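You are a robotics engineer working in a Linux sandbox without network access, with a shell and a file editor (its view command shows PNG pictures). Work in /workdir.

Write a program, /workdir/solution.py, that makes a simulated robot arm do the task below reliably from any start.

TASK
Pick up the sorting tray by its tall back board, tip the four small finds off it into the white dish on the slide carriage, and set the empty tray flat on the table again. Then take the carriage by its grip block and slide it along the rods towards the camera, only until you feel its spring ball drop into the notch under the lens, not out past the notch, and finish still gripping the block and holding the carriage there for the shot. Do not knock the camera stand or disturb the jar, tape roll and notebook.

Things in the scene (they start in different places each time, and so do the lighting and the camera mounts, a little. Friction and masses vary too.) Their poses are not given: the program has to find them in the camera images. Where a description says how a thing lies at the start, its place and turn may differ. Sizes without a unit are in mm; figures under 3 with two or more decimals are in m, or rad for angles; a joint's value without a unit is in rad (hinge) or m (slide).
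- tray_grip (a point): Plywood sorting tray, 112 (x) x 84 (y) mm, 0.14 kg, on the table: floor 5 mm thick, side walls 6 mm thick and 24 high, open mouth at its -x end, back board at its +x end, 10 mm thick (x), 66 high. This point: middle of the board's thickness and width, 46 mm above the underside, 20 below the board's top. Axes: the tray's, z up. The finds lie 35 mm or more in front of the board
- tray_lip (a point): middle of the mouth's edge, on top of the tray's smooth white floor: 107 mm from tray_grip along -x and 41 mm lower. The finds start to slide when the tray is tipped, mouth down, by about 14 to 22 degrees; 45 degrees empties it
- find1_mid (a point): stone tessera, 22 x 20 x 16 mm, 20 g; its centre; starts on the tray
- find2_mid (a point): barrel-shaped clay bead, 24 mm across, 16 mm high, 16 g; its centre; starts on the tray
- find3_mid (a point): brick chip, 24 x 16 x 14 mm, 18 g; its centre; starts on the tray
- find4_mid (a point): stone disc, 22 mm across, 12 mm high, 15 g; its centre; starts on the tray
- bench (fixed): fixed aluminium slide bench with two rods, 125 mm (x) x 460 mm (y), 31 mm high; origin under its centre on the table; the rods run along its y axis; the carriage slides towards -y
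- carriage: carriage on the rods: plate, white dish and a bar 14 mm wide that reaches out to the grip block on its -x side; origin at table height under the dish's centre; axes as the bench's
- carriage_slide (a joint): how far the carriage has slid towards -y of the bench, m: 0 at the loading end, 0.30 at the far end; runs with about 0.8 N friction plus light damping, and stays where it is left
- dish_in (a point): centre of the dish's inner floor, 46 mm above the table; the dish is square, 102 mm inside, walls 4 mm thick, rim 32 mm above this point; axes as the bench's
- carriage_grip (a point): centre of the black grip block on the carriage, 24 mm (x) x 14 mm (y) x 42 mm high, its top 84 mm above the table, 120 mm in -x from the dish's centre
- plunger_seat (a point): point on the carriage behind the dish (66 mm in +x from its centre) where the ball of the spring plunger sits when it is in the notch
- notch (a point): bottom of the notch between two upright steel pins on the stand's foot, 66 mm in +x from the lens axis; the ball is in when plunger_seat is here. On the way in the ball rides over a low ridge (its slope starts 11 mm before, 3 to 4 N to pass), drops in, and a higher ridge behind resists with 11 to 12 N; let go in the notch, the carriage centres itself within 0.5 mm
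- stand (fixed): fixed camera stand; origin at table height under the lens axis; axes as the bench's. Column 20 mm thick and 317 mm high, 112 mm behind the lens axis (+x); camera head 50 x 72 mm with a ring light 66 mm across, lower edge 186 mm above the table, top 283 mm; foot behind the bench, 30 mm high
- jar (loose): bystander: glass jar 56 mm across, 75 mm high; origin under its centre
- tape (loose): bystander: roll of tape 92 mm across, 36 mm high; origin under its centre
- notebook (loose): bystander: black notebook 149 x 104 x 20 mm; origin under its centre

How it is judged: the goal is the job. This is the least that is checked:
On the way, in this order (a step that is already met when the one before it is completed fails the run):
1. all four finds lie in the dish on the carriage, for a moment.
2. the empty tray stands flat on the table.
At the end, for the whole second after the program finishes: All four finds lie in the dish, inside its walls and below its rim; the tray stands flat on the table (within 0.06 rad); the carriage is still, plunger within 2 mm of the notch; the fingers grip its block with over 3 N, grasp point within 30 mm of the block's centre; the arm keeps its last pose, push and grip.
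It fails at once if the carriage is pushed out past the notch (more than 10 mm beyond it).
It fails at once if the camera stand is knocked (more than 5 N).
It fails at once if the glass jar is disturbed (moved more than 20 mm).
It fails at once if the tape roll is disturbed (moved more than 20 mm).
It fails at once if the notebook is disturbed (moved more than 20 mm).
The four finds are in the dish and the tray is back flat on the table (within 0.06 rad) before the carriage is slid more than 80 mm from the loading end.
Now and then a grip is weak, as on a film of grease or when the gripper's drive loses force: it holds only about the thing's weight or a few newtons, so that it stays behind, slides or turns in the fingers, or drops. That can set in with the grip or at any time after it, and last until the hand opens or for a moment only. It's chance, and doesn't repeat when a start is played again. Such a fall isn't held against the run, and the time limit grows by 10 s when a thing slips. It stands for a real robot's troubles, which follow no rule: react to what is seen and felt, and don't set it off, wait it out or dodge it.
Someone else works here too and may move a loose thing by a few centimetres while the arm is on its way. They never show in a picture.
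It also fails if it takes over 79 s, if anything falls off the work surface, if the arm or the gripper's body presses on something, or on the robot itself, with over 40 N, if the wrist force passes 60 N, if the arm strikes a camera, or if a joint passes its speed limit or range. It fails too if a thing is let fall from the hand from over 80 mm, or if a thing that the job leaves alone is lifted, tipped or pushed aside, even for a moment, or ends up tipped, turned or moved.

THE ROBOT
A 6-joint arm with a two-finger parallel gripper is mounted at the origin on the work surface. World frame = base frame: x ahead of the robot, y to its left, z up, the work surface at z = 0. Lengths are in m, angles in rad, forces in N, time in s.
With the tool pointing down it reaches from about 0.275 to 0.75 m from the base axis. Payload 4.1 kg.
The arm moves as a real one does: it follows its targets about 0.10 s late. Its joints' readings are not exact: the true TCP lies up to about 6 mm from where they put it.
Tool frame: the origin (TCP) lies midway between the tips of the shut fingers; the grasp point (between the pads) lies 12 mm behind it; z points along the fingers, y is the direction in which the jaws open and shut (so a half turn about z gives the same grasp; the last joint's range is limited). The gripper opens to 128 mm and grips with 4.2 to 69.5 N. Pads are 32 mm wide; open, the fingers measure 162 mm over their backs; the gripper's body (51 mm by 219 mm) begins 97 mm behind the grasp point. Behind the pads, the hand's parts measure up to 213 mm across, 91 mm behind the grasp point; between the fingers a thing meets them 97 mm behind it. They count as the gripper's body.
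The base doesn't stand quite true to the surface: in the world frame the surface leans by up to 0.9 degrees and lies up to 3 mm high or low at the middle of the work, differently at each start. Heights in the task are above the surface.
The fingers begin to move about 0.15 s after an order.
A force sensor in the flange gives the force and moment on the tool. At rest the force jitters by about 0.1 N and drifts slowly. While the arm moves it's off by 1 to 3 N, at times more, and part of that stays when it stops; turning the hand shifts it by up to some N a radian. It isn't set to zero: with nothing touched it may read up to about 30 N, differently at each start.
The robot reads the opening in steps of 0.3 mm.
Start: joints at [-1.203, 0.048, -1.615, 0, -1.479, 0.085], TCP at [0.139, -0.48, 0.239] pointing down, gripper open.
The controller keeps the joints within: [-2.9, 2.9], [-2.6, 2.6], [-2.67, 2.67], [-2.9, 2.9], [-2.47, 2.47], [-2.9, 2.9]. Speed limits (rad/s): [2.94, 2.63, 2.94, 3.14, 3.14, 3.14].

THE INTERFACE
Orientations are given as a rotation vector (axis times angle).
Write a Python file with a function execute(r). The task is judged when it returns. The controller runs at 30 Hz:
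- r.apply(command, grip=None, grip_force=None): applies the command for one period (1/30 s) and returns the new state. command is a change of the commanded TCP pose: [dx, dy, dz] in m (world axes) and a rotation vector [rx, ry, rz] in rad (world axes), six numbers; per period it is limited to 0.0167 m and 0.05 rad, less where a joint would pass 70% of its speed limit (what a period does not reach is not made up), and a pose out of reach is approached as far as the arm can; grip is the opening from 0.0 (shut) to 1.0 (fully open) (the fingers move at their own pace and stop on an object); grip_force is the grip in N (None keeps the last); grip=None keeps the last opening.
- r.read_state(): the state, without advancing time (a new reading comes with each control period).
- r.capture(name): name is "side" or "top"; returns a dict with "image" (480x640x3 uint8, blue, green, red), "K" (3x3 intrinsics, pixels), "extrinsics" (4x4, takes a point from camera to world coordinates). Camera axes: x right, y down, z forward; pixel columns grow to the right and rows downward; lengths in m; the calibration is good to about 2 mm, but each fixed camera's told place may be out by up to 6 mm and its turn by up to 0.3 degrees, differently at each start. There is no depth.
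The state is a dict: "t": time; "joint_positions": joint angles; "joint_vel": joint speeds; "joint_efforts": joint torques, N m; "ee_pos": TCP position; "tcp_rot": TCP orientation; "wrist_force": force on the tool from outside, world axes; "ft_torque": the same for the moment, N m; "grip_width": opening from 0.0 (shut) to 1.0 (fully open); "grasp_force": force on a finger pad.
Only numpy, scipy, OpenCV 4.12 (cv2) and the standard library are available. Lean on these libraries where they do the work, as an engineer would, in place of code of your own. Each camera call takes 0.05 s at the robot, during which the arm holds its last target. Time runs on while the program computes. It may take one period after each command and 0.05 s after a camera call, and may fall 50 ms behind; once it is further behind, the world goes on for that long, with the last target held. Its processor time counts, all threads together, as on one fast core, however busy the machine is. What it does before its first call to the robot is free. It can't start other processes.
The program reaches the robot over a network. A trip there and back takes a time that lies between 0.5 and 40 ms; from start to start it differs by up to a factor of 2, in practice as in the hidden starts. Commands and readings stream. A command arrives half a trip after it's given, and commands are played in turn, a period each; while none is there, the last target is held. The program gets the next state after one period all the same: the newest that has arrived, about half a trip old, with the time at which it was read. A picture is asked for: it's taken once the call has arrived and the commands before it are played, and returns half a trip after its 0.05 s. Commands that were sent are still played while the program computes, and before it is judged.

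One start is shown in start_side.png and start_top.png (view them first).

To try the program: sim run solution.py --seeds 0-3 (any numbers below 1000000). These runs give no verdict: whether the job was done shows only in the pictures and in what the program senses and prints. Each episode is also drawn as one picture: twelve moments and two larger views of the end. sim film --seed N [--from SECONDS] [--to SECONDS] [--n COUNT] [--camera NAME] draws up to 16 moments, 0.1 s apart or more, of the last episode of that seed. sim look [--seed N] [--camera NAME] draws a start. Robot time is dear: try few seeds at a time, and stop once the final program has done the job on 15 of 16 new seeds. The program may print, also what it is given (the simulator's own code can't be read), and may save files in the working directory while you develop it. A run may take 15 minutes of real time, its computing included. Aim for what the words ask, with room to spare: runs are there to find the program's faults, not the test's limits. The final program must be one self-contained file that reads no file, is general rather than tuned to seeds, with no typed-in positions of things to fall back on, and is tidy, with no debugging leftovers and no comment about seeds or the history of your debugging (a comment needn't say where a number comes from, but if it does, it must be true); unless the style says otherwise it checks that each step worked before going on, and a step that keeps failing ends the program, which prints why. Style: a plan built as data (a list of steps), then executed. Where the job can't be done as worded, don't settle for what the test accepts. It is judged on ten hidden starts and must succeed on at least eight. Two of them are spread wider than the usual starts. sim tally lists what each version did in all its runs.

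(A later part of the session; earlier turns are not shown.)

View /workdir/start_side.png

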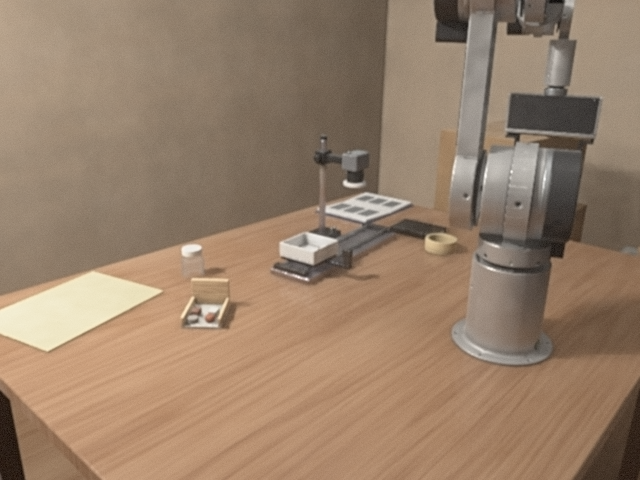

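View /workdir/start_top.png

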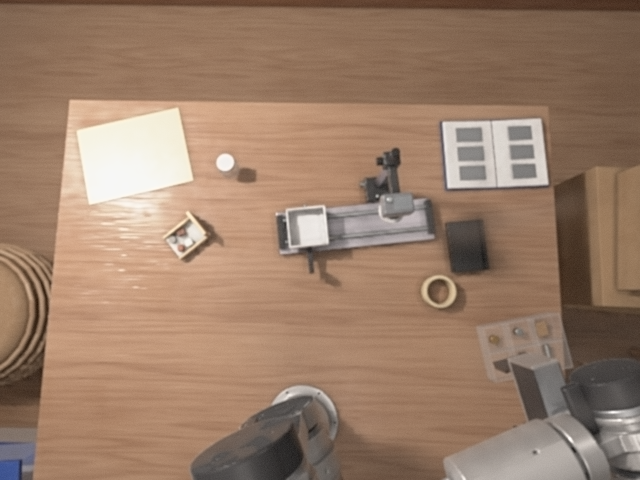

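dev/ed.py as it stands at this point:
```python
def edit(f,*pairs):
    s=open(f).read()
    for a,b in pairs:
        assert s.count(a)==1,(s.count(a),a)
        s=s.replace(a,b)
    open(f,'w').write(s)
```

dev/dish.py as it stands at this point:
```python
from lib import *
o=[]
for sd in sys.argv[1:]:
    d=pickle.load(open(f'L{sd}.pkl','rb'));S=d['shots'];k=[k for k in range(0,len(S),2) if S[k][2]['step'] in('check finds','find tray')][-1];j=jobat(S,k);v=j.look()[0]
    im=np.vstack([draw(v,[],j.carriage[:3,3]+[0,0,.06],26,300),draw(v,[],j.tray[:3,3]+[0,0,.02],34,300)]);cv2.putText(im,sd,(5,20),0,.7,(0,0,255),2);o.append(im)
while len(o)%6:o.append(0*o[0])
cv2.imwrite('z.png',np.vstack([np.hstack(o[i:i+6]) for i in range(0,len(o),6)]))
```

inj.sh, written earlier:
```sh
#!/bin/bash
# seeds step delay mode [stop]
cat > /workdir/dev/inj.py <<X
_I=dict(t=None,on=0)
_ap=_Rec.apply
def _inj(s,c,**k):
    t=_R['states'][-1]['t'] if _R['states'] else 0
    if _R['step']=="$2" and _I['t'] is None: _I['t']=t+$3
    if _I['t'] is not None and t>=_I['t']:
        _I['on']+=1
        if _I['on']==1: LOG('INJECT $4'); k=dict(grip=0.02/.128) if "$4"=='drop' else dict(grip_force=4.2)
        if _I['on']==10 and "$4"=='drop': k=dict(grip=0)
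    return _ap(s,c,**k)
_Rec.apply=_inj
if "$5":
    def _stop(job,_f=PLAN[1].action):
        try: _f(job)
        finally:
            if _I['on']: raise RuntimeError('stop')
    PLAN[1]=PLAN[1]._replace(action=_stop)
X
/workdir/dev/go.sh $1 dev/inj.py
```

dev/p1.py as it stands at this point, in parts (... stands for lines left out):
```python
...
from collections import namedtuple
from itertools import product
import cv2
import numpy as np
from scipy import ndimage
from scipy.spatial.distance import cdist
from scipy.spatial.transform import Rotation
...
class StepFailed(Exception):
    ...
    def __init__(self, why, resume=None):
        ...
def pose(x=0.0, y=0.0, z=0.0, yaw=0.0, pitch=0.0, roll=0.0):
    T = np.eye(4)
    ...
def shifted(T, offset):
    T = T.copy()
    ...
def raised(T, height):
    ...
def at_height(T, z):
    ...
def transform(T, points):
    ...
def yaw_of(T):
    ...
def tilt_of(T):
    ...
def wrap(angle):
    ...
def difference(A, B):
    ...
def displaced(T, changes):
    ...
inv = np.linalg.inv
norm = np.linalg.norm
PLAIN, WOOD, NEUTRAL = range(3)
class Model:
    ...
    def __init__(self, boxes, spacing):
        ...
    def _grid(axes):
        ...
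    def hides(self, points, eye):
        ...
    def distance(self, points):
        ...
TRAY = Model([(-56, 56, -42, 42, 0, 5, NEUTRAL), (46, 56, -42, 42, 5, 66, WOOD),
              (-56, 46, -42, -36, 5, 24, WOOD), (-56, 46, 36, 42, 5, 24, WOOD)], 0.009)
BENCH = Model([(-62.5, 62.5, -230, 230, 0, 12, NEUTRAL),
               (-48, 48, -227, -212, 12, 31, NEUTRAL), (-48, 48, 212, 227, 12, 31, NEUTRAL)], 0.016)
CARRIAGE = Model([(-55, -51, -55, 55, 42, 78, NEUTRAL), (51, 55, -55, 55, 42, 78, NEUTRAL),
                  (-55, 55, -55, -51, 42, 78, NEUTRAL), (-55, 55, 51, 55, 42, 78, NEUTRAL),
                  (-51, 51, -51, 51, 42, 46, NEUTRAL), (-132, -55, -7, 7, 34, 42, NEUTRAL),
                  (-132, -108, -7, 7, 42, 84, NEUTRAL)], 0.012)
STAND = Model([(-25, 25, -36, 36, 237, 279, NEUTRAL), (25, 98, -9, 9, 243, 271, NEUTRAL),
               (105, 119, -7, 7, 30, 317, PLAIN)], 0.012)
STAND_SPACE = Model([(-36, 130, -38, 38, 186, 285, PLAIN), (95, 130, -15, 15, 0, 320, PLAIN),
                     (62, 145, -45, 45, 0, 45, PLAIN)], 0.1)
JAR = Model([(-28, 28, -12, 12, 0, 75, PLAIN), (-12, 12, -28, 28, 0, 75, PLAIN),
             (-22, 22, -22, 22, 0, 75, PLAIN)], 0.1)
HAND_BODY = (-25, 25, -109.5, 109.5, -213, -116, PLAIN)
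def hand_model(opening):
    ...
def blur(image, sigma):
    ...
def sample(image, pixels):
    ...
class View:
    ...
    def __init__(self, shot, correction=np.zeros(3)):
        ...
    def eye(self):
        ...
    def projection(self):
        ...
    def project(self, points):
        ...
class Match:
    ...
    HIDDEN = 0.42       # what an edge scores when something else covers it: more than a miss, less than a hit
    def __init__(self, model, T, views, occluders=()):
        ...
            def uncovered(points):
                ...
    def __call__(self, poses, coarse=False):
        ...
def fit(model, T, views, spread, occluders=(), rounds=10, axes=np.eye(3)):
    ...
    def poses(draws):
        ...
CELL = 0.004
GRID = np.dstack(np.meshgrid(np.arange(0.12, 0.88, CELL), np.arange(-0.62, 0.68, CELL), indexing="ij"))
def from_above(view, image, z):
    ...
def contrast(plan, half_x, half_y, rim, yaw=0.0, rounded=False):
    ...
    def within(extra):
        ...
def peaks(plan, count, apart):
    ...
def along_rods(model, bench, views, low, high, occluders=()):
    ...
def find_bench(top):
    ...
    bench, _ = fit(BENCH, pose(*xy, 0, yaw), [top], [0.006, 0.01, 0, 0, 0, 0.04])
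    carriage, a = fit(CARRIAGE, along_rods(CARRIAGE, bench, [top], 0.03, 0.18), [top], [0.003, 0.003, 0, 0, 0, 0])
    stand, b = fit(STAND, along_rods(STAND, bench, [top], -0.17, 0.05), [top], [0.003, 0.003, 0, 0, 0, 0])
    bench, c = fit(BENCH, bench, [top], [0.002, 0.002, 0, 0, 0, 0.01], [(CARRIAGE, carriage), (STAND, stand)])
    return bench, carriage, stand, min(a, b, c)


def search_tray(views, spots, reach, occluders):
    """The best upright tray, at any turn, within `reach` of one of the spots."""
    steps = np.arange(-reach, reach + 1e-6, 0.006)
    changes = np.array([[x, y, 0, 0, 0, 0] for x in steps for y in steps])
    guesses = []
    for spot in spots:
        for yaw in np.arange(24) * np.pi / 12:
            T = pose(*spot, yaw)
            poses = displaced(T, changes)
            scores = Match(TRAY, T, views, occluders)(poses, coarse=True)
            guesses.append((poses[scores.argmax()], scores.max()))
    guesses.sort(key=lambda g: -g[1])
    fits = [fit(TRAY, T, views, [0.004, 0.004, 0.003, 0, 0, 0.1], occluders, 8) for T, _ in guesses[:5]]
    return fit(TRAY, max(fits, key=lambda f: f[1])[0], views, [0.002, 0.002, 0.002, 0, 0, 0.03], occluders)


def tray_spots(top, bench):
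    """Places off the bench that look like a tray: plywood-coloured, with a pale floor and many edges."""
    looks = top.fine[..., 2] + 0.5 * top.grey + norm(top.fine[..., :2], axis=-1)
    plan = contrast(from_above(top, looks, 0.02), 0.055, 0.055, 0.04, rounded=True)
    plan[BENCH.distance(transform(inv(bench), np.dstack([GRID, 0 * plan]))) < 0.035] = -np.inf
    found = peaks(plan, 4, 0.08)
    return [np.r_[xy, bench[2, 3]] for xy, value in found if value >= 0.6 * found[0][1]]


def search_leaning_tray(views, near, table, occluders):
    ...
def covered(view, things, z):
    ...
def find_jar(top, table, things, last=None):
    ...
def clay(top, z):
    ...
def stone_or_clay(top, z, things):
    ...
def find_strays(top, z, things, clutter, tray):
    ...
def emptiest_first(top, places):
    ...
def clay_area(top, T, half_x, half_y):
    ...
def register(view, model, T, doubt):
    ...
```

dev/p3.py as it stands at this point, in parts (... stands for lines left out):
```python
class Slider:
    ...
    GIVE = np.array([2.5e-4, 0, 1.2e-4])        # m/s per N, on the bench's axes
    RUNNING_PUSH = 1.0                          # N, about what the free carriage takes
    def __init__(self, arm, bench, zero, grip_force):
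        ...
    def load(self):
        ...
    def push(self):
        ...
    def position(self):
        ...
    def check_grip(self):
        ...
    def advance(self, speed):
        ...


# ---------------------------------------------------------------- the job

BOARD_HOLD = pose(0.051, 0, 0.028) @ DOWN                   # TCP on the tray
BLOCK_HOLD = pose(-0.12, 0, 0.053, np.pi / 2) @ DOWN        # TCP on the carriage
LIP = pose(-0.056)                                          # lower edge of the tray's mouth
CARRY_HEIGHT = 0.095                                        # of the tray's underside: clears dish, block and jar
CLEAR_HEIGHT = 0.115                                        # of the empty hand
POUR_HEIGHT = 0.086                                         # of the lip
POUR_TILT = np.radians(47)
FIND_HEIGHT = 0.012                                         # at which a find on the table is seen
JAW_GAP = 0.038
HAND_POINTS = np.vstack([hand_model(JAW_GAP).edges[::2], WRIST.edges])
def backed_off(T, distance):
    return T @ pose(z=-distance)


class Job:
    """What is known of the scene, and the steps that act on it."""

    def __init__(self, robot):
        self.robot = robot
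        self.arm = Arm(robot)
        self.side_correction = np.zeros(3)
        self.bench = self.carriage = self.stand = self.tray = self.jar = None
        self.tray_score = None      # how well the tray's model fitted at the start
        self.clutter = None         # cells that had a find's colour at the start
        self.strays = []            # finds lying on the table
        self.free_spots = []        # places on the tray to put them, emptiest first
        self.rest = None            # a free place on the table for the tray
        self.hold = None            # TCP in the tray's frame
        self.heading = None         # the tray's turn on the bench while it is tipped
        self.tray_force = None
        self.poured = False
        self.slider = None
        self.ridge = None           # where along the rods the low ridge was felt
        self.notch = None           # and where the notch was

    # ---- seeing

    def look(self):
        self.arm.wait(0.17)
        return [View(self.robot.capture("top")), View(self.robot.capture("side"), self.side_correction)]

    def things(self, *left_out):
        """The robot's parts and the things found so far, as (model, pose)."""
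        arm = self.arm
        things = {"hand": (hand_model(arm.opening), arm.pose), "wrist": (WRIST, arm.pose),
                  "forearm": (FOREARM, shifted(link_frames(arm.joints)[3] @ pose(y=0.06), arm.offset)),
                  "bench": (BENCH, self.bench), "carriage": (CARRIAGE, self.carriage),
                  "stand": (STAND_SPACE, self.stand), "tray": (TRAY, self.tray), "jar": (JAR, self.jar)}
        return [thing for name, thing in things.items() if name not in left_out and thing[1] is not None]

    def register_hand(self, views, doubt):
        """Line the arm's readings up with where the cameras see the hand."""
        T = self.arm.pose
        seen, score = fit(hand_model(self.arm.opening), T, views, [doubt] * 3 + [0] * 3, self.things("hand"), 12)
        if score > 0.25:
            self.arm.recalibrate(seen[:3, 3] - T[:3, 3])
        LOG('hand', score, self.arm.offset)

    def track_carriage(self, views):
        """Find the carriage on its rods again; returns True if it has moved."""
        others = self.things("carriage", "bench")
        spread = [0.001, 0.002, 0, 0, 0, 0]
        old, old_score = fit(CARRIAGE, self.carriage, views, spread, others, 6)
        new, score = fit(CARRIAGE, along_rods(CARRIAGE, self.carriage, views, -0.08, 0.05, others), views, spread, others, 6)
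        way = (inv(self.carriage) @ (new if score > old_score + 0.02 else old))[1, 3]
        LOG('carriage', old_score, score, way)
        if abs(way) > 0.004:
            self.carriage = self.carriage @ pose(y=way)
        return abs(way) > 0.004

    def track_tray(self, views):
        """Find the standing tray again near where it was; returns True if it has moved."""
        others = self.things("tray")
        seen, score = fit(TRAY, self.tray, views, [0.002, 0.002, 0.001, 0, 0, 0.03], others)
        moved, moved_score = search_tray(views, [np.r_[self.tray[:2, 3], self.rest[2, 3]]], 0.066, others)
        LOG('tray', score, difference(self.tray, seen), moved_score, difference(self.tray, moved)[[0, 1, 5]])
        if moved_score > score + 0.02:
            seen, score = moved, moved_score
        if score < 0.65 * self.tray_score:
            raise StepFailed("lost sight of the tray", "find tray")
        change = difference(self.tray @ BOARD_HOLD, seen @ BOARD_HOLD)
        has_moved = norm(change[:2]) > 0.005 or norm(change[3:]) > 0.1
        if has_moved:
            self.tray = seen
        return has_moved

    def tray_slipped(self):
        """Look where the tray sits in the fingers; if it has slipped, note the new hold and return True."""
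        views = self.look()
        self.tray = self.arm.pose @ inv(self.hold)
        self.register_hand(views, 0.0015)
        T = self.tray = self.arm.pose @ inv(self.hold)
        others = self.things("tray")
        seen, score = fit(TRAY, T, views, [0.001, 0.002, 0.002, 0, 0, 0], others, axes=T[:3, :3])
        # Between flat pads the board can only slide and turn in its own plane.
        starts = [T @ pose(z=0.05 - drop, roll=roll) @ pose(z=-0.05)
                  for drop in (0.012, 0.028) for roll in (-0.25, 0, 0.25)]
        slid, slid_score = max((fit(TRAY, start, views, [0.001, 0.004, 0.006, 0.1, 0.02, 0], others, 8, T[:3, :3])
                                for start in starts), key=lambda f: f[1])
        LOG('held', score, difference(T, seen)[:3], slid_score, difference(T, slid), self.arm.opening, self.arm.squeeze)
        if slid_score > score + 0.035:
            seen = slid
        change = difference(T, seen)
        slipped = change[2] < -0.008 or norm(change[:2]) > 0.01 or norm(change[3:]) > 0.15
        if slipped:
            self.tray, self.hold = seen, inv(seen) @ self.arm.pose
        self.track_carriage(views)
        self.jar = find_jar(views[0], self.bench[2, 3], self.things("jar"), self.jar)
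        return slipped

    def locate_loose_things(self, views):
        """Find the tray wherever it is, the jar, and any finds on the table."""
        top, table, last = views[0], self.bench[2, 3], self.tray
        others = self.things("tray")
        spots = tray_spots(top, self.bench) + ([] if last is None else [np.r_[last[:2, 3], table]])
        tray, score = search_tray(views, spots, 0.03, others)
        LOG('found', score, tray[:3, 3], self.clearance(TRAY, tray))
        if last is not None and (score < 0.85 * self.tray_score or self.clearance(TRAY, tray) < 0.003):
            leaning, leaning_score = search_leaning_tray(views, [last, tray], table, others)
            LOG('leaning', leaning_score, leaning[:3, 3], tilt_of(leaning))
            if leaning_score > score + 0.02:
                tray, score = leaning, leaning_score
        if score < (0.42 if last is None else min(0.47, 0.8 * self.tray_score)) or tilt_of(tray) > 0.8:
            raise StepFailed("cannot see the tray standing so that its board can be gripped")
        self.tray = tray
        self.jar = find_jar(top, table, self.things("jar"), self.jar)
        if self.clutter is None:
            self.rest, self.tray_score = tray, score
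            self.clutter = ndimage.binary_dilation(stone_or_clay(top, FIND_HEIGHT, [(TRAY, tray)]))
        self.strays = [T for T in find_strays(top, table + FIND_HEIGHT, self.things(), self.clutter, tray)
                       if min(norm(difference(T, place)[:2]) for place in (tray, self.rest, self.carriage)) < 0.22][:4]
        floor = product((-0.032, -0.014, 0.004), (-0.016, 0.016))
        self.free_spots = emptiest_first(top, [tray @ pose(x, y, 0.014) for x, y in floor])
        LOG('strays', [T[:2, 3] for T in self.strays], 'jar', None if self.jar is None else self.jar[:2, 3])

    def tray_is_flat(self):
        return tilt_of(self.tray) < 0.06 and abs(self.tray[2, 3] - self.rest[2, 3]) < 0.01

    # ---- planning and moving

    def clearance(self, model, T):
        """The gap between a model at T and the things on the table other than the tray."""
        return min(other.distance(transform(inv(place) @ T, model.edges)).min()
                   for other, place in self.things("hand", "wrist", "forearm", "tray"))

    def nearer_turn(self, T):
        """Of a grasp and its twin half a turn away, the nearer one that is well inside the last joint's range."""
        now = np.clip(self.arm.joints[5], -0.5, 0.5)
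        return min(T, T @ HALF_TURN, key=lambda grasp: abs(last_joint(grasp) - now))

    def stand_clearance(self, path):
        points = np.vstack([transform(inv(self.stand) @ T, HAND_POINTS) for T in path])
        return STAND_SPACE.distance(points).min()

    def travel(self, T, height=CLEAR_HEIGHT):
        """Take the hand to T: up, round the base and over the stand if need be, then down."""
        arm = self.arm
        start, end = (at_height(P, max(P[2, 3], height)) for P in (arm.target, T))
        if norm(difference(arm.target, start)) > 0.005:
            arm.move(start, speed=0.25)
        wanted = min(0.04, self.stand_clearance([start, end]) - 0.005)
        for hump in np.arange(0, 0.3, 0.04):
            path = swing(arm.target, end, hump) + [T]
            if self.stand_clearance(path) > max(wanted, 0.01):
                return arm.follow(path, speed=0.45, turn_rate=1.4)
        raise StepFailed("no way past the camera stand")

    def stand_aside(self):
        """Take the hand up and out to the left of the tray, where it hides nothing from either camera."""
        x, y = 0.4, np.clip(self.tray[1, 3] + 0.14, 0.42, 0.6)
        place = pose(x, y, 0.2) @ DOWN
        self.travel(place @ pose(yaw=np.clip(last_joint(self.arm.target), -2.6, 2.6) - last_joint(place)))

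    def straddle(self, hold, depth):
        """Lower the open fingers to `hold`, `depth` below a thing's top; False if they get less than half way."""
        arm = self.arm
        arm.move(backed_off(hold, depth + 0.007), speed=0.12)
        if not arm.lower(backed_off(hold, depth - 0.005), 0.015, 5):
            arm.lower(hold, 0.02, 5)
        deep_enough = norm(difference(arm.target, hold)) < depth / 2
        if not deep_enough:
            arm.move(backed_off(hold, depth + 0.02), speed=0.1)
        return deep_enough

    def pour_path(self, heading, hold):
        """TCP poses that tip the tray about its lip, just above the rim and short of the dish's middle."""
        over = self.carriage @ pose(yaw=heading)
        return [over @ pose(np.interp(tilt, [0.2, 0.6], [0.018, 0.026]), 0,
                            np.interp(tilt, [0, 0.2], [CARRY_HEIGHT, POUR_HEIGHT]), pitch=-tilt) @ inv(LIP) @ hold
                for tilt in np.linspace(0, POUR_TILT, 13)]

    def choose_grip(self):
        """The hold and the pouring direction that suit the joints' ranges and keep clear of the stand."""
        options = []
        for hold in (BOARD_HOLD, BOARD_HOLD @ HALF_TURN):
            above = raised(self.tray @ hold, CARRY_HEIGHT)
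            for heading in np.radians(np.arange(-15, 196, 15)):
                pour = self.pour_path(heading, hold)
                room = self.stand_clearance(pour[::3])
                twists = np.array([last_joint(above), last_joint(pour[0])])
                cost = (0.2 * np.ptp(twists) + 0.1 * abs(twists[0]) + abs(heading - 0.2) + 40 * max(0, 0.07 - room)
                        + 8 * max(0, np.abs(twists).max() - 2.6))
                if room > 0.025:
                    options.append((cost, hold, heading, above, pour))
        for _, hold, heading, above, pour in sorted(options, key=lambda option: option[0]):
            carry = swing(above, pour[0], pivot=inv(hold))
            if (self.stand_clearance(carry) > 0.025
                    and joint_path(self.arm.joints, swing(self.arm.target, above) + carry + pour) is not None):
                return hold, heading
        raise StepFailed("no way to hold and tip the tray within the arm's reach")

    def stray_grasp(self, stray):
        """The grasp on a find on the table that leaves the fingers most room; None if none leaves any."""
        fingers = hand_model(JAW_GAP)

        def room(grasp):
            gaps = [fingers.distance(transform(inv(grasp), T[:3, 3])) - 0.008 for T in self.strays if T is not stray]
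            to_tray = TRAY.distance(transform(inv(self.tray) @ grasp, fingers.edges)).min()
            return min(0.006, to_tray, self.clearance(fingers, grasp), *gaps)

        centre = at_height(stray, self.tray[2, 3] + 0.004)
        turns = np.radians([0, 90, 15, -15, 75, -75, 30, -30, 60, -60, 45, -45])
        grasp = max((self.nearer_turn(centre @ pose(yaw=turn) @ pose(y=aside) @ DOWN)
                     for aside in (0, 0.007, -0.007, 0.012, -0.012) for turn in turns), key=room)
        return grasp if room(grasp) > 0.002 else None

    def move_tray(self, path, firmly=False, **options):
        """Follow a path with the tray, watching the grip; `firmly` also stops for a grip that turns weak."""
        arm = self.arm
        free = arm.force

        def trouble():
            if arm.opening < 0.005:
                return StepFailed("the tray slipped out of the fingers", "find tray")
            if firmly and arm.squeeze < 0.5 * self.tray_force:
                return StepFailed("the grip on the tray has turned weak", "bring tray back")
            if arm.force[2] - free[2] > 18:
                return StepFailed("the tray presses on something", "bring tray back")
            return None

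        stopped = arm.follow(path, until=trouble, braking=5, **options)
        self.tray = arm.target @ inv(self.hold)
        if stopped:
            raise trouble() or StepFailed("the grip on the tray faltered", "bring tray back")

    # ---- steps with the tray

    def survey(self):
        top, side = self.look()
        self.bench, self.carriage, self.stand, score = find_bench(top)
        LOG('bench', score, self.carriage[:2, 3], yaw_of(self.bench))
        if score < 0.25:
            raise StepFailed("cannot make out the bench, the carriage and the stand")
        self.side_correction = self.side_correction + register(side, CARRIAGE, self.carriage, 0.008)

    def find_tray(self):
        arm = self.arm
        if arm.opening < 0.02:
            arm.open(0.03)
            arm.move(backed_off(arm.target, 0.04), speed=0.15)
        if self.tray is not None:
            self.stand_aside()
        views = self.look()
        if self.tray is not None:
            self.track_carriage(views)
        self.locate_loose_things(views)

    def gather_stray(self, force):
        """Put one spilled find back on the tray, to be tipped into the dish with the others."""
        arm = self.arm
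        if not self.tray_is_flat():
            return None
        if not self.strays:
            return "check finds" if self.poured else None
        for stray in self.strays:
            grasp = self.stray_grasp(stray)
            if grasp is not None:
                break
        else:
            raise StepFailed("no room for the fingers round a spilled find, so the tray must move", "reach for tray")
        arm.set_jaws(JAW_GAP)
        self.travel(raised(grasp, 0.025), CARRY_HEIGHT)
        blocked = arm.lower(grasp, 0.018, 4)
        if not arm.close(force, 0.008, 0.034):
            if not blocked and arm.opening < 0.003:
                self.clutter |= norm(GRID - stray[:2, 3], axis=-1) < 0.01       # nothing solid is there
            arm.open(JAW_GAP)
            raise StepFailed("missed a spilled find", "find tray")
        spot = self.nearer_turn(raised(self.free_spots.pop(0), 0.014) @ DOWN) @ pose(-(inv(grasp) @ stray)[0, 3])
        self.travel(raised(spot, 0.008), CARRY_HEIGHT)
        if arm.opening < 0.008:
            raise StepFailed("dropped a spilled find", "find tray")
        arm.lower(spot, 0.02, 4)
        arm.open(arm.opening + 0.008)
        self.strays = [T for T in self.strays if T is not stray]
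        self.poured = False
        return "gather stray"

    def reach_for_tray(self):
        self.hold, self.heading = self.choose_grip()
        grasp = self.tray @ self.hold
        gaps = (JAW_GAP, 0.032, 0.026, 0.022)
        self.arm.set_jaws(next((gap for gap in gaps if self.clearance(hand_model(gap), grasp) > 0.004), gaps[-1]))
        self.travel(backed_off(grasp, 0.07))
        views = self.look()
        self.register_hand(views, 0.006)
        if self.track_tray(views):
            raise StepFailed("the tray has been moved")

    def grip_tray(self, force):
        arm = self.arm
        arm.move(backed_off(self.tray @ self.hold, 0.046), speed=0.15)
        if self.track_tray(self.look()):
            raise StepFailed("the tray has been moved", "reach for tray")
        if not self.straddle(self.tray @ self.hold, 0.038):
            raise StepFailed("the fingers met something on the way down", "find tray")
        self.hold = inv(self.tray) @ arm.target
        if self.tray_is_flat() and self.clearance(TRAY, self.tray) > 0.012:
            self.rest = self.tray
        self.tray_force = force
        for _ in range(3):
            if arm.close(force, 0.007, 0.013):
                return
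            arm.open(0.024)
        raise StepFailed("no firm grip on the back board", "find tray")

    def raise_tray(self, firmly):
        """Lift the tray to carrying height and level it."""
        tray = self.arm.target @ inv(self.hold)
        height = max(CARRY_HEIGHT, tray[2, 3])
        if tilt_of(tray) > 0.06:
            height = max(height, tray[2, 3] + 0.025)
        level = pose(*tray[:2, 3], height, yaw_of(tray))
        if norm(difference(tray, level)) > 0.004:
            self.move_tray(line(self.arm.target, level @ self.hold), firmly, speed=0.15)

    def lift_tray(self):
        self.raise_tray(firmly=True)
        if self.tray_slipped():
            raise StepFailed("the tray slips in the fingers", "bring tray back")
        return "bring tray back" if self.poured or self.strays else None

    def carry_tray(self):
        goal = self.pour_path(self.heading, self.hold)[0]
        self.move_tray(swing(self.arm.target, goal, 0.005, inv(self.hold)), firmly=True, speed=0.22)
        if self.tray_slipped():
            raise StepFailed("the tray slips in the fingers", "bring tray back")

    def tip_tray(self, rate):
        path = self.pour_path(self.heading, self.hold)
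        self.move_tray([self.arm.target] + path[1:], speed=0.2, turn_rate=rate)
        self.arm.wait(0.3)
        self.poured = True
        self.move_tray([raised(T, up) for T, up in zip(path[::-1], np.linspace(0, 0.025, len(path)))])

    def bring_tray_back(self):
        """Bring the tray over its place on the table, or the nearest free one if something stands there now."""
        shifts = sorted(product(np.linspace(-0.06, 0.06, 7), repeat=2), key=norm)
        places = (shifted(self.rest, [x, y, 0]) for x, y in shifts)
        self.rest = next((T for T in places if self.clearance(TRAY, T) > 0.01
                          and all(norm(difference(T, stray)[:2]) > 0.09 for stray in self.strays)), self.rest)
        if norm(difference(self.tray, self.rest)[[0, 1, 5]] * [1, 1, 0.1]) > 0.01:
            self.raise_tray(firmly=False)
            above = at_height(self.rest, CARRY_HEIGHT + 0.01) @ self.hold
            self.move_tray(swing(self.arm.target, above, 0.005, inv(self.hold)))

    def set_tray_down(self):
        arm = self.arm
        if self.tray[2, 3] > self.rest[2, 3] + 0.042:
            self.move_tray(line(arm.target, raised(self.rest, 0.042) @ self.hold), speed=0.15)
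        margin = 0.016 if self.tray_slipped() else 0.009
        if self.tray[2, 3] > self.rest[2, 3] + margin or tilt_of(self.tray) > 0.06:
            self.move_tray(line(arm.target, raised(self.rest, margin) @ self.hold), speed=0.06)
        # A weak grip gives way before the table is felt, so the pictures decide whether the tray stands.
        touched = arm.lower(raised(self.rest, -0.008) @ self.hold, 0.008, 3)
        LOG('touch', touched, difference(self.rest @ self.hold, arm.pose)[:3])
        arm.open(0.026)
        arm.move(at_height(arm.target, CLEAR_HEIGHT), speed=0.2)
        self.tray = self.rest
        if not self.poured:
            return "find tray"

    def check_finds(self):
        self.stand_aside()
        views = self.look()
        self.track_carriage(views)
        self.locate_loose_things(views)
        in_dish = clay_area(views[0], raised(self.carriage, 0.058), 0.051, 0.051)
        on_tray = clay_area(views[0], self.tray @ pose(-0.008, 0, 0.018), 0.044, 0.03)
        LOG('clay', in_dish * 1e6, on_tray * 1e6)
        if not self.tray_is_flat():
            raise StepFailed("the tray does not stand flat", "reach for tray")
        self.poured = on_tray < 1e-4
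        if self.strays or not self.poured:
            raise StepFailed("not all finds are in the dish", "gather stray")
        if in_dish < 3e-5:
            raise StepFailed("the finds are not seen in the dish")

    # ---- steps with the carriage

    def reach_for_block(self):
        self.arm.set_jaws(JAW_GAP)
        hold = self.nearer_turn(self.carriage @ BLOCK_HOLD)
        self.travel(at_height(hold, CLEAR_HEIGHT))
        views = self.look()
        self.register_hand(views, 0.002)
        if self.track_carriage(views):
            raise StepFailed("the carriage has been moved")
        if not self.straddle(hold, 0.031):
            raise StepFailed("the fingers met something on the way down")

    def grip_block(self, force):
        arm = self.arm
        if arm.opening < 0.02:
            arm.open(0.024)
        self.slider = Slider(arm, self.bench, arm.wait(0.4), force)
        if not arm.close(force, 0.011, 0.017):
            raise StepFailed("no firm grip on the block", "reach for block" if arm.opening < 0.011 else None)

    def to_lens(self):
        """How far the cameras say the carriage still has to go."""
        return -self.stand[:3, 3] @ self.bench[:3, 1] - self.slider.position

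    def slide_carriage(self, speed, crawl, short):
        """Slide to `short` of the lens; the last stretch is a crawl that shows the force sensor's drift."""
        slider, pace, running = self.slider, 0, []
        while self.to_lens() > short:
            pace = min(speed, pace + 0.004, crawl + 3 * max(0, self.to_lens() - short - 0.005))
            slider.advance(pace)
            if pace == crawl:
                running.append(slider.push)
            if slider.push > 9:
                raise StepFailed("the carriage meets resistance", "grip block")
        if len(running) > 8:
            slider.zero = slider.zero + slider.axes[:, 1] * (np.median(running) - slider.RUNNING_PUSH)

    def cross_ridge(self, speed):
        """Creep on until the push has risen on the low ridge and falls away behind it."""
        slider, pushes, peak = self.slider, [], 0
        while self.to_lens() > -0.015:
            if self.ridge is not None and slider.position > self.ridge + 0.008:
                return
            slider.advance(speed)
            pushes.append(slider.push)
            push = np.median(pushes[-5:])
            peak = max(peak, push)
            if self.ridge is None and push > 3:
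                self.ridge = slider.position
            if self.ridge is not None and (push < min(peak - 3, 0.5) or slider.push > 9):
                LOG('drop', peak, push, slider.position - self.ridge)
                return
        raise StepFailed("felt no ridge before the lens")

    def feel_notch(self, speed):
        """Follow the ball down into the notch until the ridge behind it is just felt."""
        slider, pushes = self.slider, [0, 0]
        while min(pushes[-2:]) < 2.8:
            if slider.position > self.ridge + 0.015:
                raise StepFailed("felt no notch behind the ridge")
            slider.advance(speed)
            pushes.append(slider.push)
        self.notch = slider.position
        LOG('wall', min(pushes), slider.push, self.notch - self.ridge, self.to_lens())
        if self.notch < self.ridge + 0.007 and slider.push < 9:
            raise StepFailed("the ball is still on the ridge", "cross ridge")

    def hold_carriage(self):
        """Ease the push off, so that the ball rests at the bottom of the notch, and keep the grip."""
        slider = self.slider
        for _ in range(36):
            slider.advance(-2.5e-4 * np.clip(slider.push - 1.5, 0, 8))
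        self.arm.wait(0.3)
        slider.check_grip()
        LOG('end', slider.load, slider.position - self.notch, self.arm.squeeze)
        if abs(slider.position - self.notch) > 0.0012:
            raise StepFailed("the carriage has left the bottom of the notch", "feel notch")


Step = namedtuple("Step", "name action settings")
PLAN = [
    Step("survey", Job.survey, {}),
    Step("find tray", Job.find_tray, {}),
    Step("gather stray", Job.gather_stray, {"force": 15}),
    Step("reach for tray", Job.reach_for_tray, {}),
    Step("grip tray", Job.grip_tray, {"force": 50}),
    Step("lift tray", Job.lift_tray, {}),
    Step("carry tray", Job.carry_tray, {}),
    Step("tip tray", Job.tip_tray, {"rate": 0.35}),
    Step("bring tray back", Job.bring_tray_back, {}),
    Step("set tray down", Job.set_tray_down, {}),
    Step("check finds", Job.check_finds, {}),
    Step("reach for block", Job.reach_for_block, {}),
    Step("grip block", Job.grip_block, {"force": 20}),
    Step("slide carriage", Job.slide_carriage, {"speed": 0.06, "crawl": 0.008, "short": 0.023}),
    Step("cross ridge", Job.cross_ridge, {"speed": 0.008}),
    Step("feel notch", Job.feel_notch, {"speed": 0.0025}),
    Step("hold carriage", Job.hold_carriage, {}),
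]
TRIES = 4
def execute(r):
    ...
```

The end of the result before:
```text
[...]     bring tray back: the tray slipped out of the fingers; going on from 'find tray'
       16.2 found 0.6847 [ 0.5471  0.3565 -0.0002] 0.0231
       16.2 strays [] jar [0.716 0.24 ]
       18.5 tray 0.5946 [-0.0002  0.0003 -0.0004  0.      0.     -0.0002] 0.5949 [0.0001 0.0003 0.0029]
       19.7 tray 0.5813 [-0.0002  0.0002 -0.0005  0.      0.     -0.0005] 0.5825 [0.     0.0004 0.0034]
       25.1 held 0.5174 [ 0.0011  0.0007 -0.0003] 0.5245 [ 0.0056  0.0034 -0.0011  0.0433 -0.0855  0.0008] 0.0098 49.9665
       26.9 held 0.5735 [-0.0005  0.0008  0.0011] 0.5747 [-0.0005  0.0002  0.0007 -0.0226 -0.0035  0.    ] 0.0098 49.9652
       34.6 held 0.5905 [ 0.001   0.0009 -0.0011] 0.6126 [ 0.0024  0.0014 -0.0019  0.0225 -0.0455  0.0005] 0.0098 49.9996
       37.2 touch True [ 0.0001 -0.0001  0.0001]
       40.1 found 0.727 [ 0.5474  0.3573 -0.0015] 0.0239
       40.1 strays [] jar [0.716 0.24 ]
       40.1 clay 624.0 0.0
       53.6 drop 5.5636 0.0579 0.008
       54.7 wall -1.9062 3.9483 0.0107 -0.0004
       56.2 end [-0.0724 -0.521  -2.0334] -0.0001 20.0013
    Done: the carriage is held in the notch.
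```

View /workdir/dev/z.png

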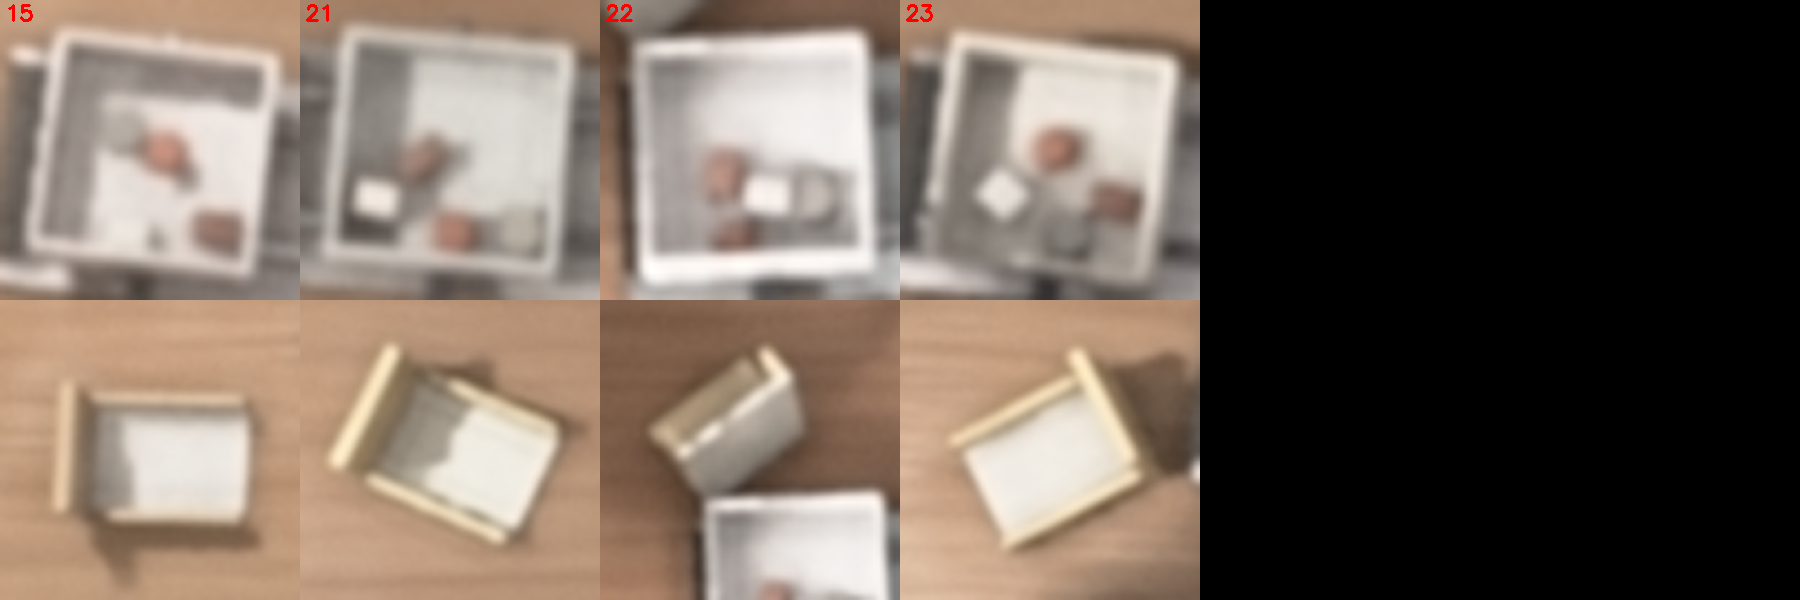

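```bash
cd /workdir/dev
python3 - <<'E'
from ed import edit
edit('p1.py',
('''def search_tray(views, spots, reach, occluders):
    """The best upright tray, at any turn, within `reach` of one of the spots."""''','''def search_tray(views, spots, reach, occluders, stance=np.eye(4)):
    """The best tray in the given stance, at any turn, within `reach` of one of the spots."""'''),
("T = pose(*spot, yaw)\n","T = pose(*spot, yaw) @ stance\n"))
s=open('p3.py').read()
a=s.index("    def locate_loose_things");b=s.index("        self.jar = find_jar(top, table")
s=s[:a]+'''    def relocate_tray(self, views):
        """Find the tray near where it was let go or lost: flat, on its back, or leaning on something."""
        table, last, others = self.bench[2, 3], self.tray, self.things("tray")
        below = np.r_[last[:2, 3], table]
        spots = [below] + [spot for spot in tray_spots(views[0], self.bench, below[:2], 0.25)
                           if norm(spot - below) > 0.015]
        tray, score = search_tray(views, spots, 0.03, others)
        LOG('found', score, tray[:3, 3], self.clearance(TRAY, tray))
        for search in (lambda: search_tray(views, spots, 0.06, others, ON_ITS_BACK),
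                       lambda: search_leaning_tray(views, [last, tray], table, others)):
            if score < 0.85 * self.tray_score or (tilt_of(tray) < 1 and self.clearance(TRAY, tray) < 0.003):
                other, other_score = search()
                LOG('other', other_score, other[:3, 3], tilt_of(other))
                if other_score > score + 0.02:
                    tray, score = other, other_score
        if score < min(0.47, 0.8 * self.tray_score):
            raise StepFailed("cannot make out how the tray lies")
        return tray

    def locate_loose_things(self, views):
        """Find the tray, the jar, and any finds on the table."""
        top, table = views[0], self.bench[2, 3]
        if self.tray is None:
            tray, score = search_tray(views, tray_spots(top, self.bench, [0, 0], 0.8), 0.03, self.things())
            LOG('found', score, tray[:3, 3])
            if score < 0.42:
                raise StepFailed("cannot find the tray")
            self.rest, self.tray_score = tray, score
            self.clutter = ndimage.binary_dilation(stone_or_clay(top, FIND_HEIGHT, [(TRAY, tray)]))
        else:
            self.track_carriage(views)
            tray = self.relocate_tray(views)
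        self.tray = tray
'''+s[b:]
open('p3.py','w').write(s)
edit('p1.py',("def tray_spots(top, bench):","def tray_spots(top, bench, centre, radius):"),("Places within reach and off","Places within a circle and off"),("plan[norm(GRID, axis=-1) > 0.8]","plan[norm(GRID - centre, axis=-1) > radius]"))
edit('p3.py',
("""        if self.clutter is None:
            self.rest, self.tray_score = tray, score
            self.clutter = ndimage.binary_dilation(stone_or_clay(top, FIND_HEIGHT, [(TRAY, tray)]))
        self.strays""","        self.strays"),
("""        views = self.look()
        if self.tray is not None:
            self.track_carriage(views)
        self.locate_loose_things(views)
""",'''        self.locate_loose_things(self.look())

    def right_tray(self, force, lean):
        """Take a tray that has landed on its back by its floor, lean it over its free place and let it settle."""
        arm = self.arm
        if tilt_of(self.tray) < 0.8:
            return None
        if self.tray[2, 0] > -0.7:
            raise StepFailed("the tray lies on its side or upside down", "find tray")
        grasp = self.nearer_turn(self.tray @ FLOOR_HOLD)
        self.hold, self.tray_force = inv(self.tray) @ grasp, force
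        lifted = raised(grasp, CARRY_HEIGHT)
        x, y, z = self.rest[:3, 3]
        for turn in (0, 0.5, -0.5, 1, -1, 1.5, -1.5, 2, -2):
            place = pose(x, y, z, np.arctan2(y, x) + turn)
            upright, leaning = (place @ HEEL @ pose(pitch=np.pi / 2 - a) @ inv(HEEL) @ self.hold for a in (0, lean))
            path = line(grasp, lifted) + swing(lifted, raised(upright, CARRY_HEIGHT))
            path += line(path[-1], raised(leaning, 0.01))
            if (self.clearance(TRAY, place) > 0.005 and self.clearance(hand_model(0.07), leaning) > 0.02
                    and self.stand_clearance(path) > 0.025
                    and joint_path(arm.joints, swing(arm.target, grasp) + path + [backed_off(leaning, 0.06)]) is not None):
                break
        else:
            raise StepFailed("no room to set the tray on its feet again")
        arm.set_jaws(0.028)
        self.travel(backed_off(grasp, 0.045), height=0.15)
        if not self.straddle(grasp, 0.026) or not arm.close(force, 0.003, 0.008):
            raise StepFailed("no grip on the tray's floor", "find tray")
        self.move_tray(path, speed=0.25)
        arm.lower(raised(leaning, -0.006), 0.01, 3)
        arm.open(0.07)
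        arm.move(backed_off(leaning, 0.06), speed=0.1)
        self.tray = place
        return "find tray"
'''),
("""        views = self.look()
        self.track_carriage(views)
        self.locate_loose_things(views)
""","""        views = self.look()
        self.locate_loose_things(views)
"""),
("if arm.opening < 0.005:","if arm.opening < 0.003:"),
("CARRY_HEIGHT = ","""HEEL = pose(0.056)                                          # and of its back
ON_ITS_BACK = pose(z=0.056, pitch=np.pi / 2)
FLOOR_HOLD = pose(-0.03, 0, 0.0025, pitch=-np.pi / 2) @ DOWN    # TCP on a tray that stands on its back
CARRY_HEIGHT = """),
('''    Step("gather stray"''','''    Step("right tray", Job.right_tray, {"force": 40, "lean": 0.65}),
    Step("gather stray"'''),
("""inv(seen) @ self.arm.pose
""","""inv(seen) @ self.arm.pose
        elif norm(change[:2]) > 0.004:
            self.hold = inv(shifted(T, [*change[:2], 0])) @ self.arm.pose
"""),
)
E
F='hand |carriage 0| > |bench|drawn|FILE|1 run|printed|held| tray 0'
(./inj.sh 22 "tip tray" 2.2 drop; ./inj.sh 13 "tip tray" 1.6 drop; ./inj.sh 16 "carry tray" 1.55 drop) | grep -Ev "$F"; python3 dish.py 22 13 16
```

View /workdir/dev/z.png

```text
seed 22: stopped at 89.00 s: out of time (89.0 s, 4.67 s of it while the program computed)
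  peaks (forces smoothed over 0.04 s; joint_speed as a share of its limit): {'wrist_N': 7.92, 'joint_speed': 0.57}
       0.6 found 0.659 [0.4275 0.3617 0.0008]
       0.6 strays [] jar [0.688 0.24 ]
    lift tray: the grip on the tray has turned weak; going on from 'bring tray back'
       13.6 touch True [ 0.0003 -0.0003  0.0044]
       16.2 found 0.6629 [0.431  0.3583 0.0002] 0.1912
       16.2 strays [] jar [0.688 0.24 ]
       29.8 INJECT drop
    tip tray: the tray slipped out of the fingers; going on from 'find tray'
       33.7 found 0.4065 [0.6334 0.0348 0.0014] 0.0
       33.7 other 0.591 [0.7255 0.0911 0.0579] 1.5708
       33.7 strays [] jar [0.688 0.24 ]
       47.9 found 0.7214 [0.4321 0.3599 0.0017] 0.1926
       47.9 strays [] jar [0.692 0.24 ]
       71.0 touch True [ 0.0002 -0.0004  0.0001]
       73.7 found 0.7346 [0.432  0.3595 0.0017] 0.1954
       73.7 strays [] jar [0.692 0.24 ]
       73.7 clay 752.0 0.0
       88.2 drop 5.54 0.2664 0.0075
seed 13: ran (84.64 s, 3.98 s of it while the program computed)
  peaks (forces smoothed over 0.04 s; joint_speed as a share of its limit): {'wrist_N': 9.11, 'joint_speed': 0.55}
       0.6 found 0.5843 [ 0.5631  0.3543 -0.0014]
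       0.6 strays [] jar [0.728 0.268]
       15.4 INJECT drop
    tip tray: the tray slipped out of the fingers; going on from 'find tray'
       19.3 found 0.4251 [ 0.7465 -0.0956 -0.0031] 0.0
       19.3 other 0.5441 [0.745  0.1474 0.0576] 1.5708
       19.3 strays [array([0.7476, 0.0476])] jar [0.728 0.268]
       32.7 found 0.5696 [0.564  0.3558 0.0021] 0.084
       32.7 strays [array([0.748 , 0.0473])] jar [0.728 0.268]
       64.0 touch True [0.0001 0.     0.003 ]
       66.9 found 0.572 [0.5643 0.3562 0.0025] 0.0846
       66.9 strays [] jar [0.728 0.268]
       66.9 clay 816.0 0.0
       80.7 drop 5.0879 0.196 0.0078
       81.8 wall -2.4158 3.6754 0.0107 0.003
       83.3 end [ 1.3715 -0.309  -5.0044] -0.0001 19.9913
seed 16: ran (62.44 s, 13.88 s of it while the program computed)
  peaks (forces smoothed over 0.04 s; joint_speed as a share of its limit): {'wrist_N': 39.96, 'joint_speed': 0.46}
       0.6 found 0.693 [ 0.3905  0.383  -0.0006]
       0.6 strays [] jar [0.728 0.248]
       12.7 INJECT drop
    carry tray: the grip on the tray has turned weak; going on from 'bring tray back'
    bring tray back: the tray slipped out of the fingers; going on from 'find tray'
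       16.4 found 0.6629 [0.6373 0.227  0.0018] 0.0013
       16.4 other 0.3828 [0.5999 0.1589 0.0572] 1.5708
       16.4 other 0.6626 [ 0.6352  0.2274 -0.0006] 0.0681
       16.4 strays [array([0.5384, 0.2558])] jar [0.728 0.248]
    grip tray: the fingers met something on the way down; going on from 'find tray'
       34.9 found 0.6484 [0.6373 0.2271 0.0018] 0.0013
       34.9 other 0.3808 [0.6048 0.1587 0.0568] 1.5708
       34.9 other 0.6484 [0.6372 0.2267 0.002 ] 0.0141
       34.9 strays [] jar [0.732 0.248]
    grip tray: the fingers met something on the way down; going on from 'find tray'
       44.6 found 0.6479 [0.6373 0.2271 0.0018] 0.0013
       44.6 other 0.3901 [0.6974 0.2196 0.0519] 1.5708
       44.6 other 0.6467 [0.6373 0.2267 0.002 ] 0.0123
       44.6 strays [] jar [0.732 0.248]
    grip tray: the fingers met something on the way down; going on from 'find tray'
       54.0 found 0.6473 [0.6375 0.227  0.0018] 0.0013
       54.0 other 0.3905 [0.6973 0.2191 0.0521] 1.5708
       54.0 other 0.649 [0.6373 0.2268 0.0019] 0.0105
       54.0 strays [] jar [0.732 0.248]
    Giving up: 'grip tray' failed 4 times: the fingers met something on the way down
```

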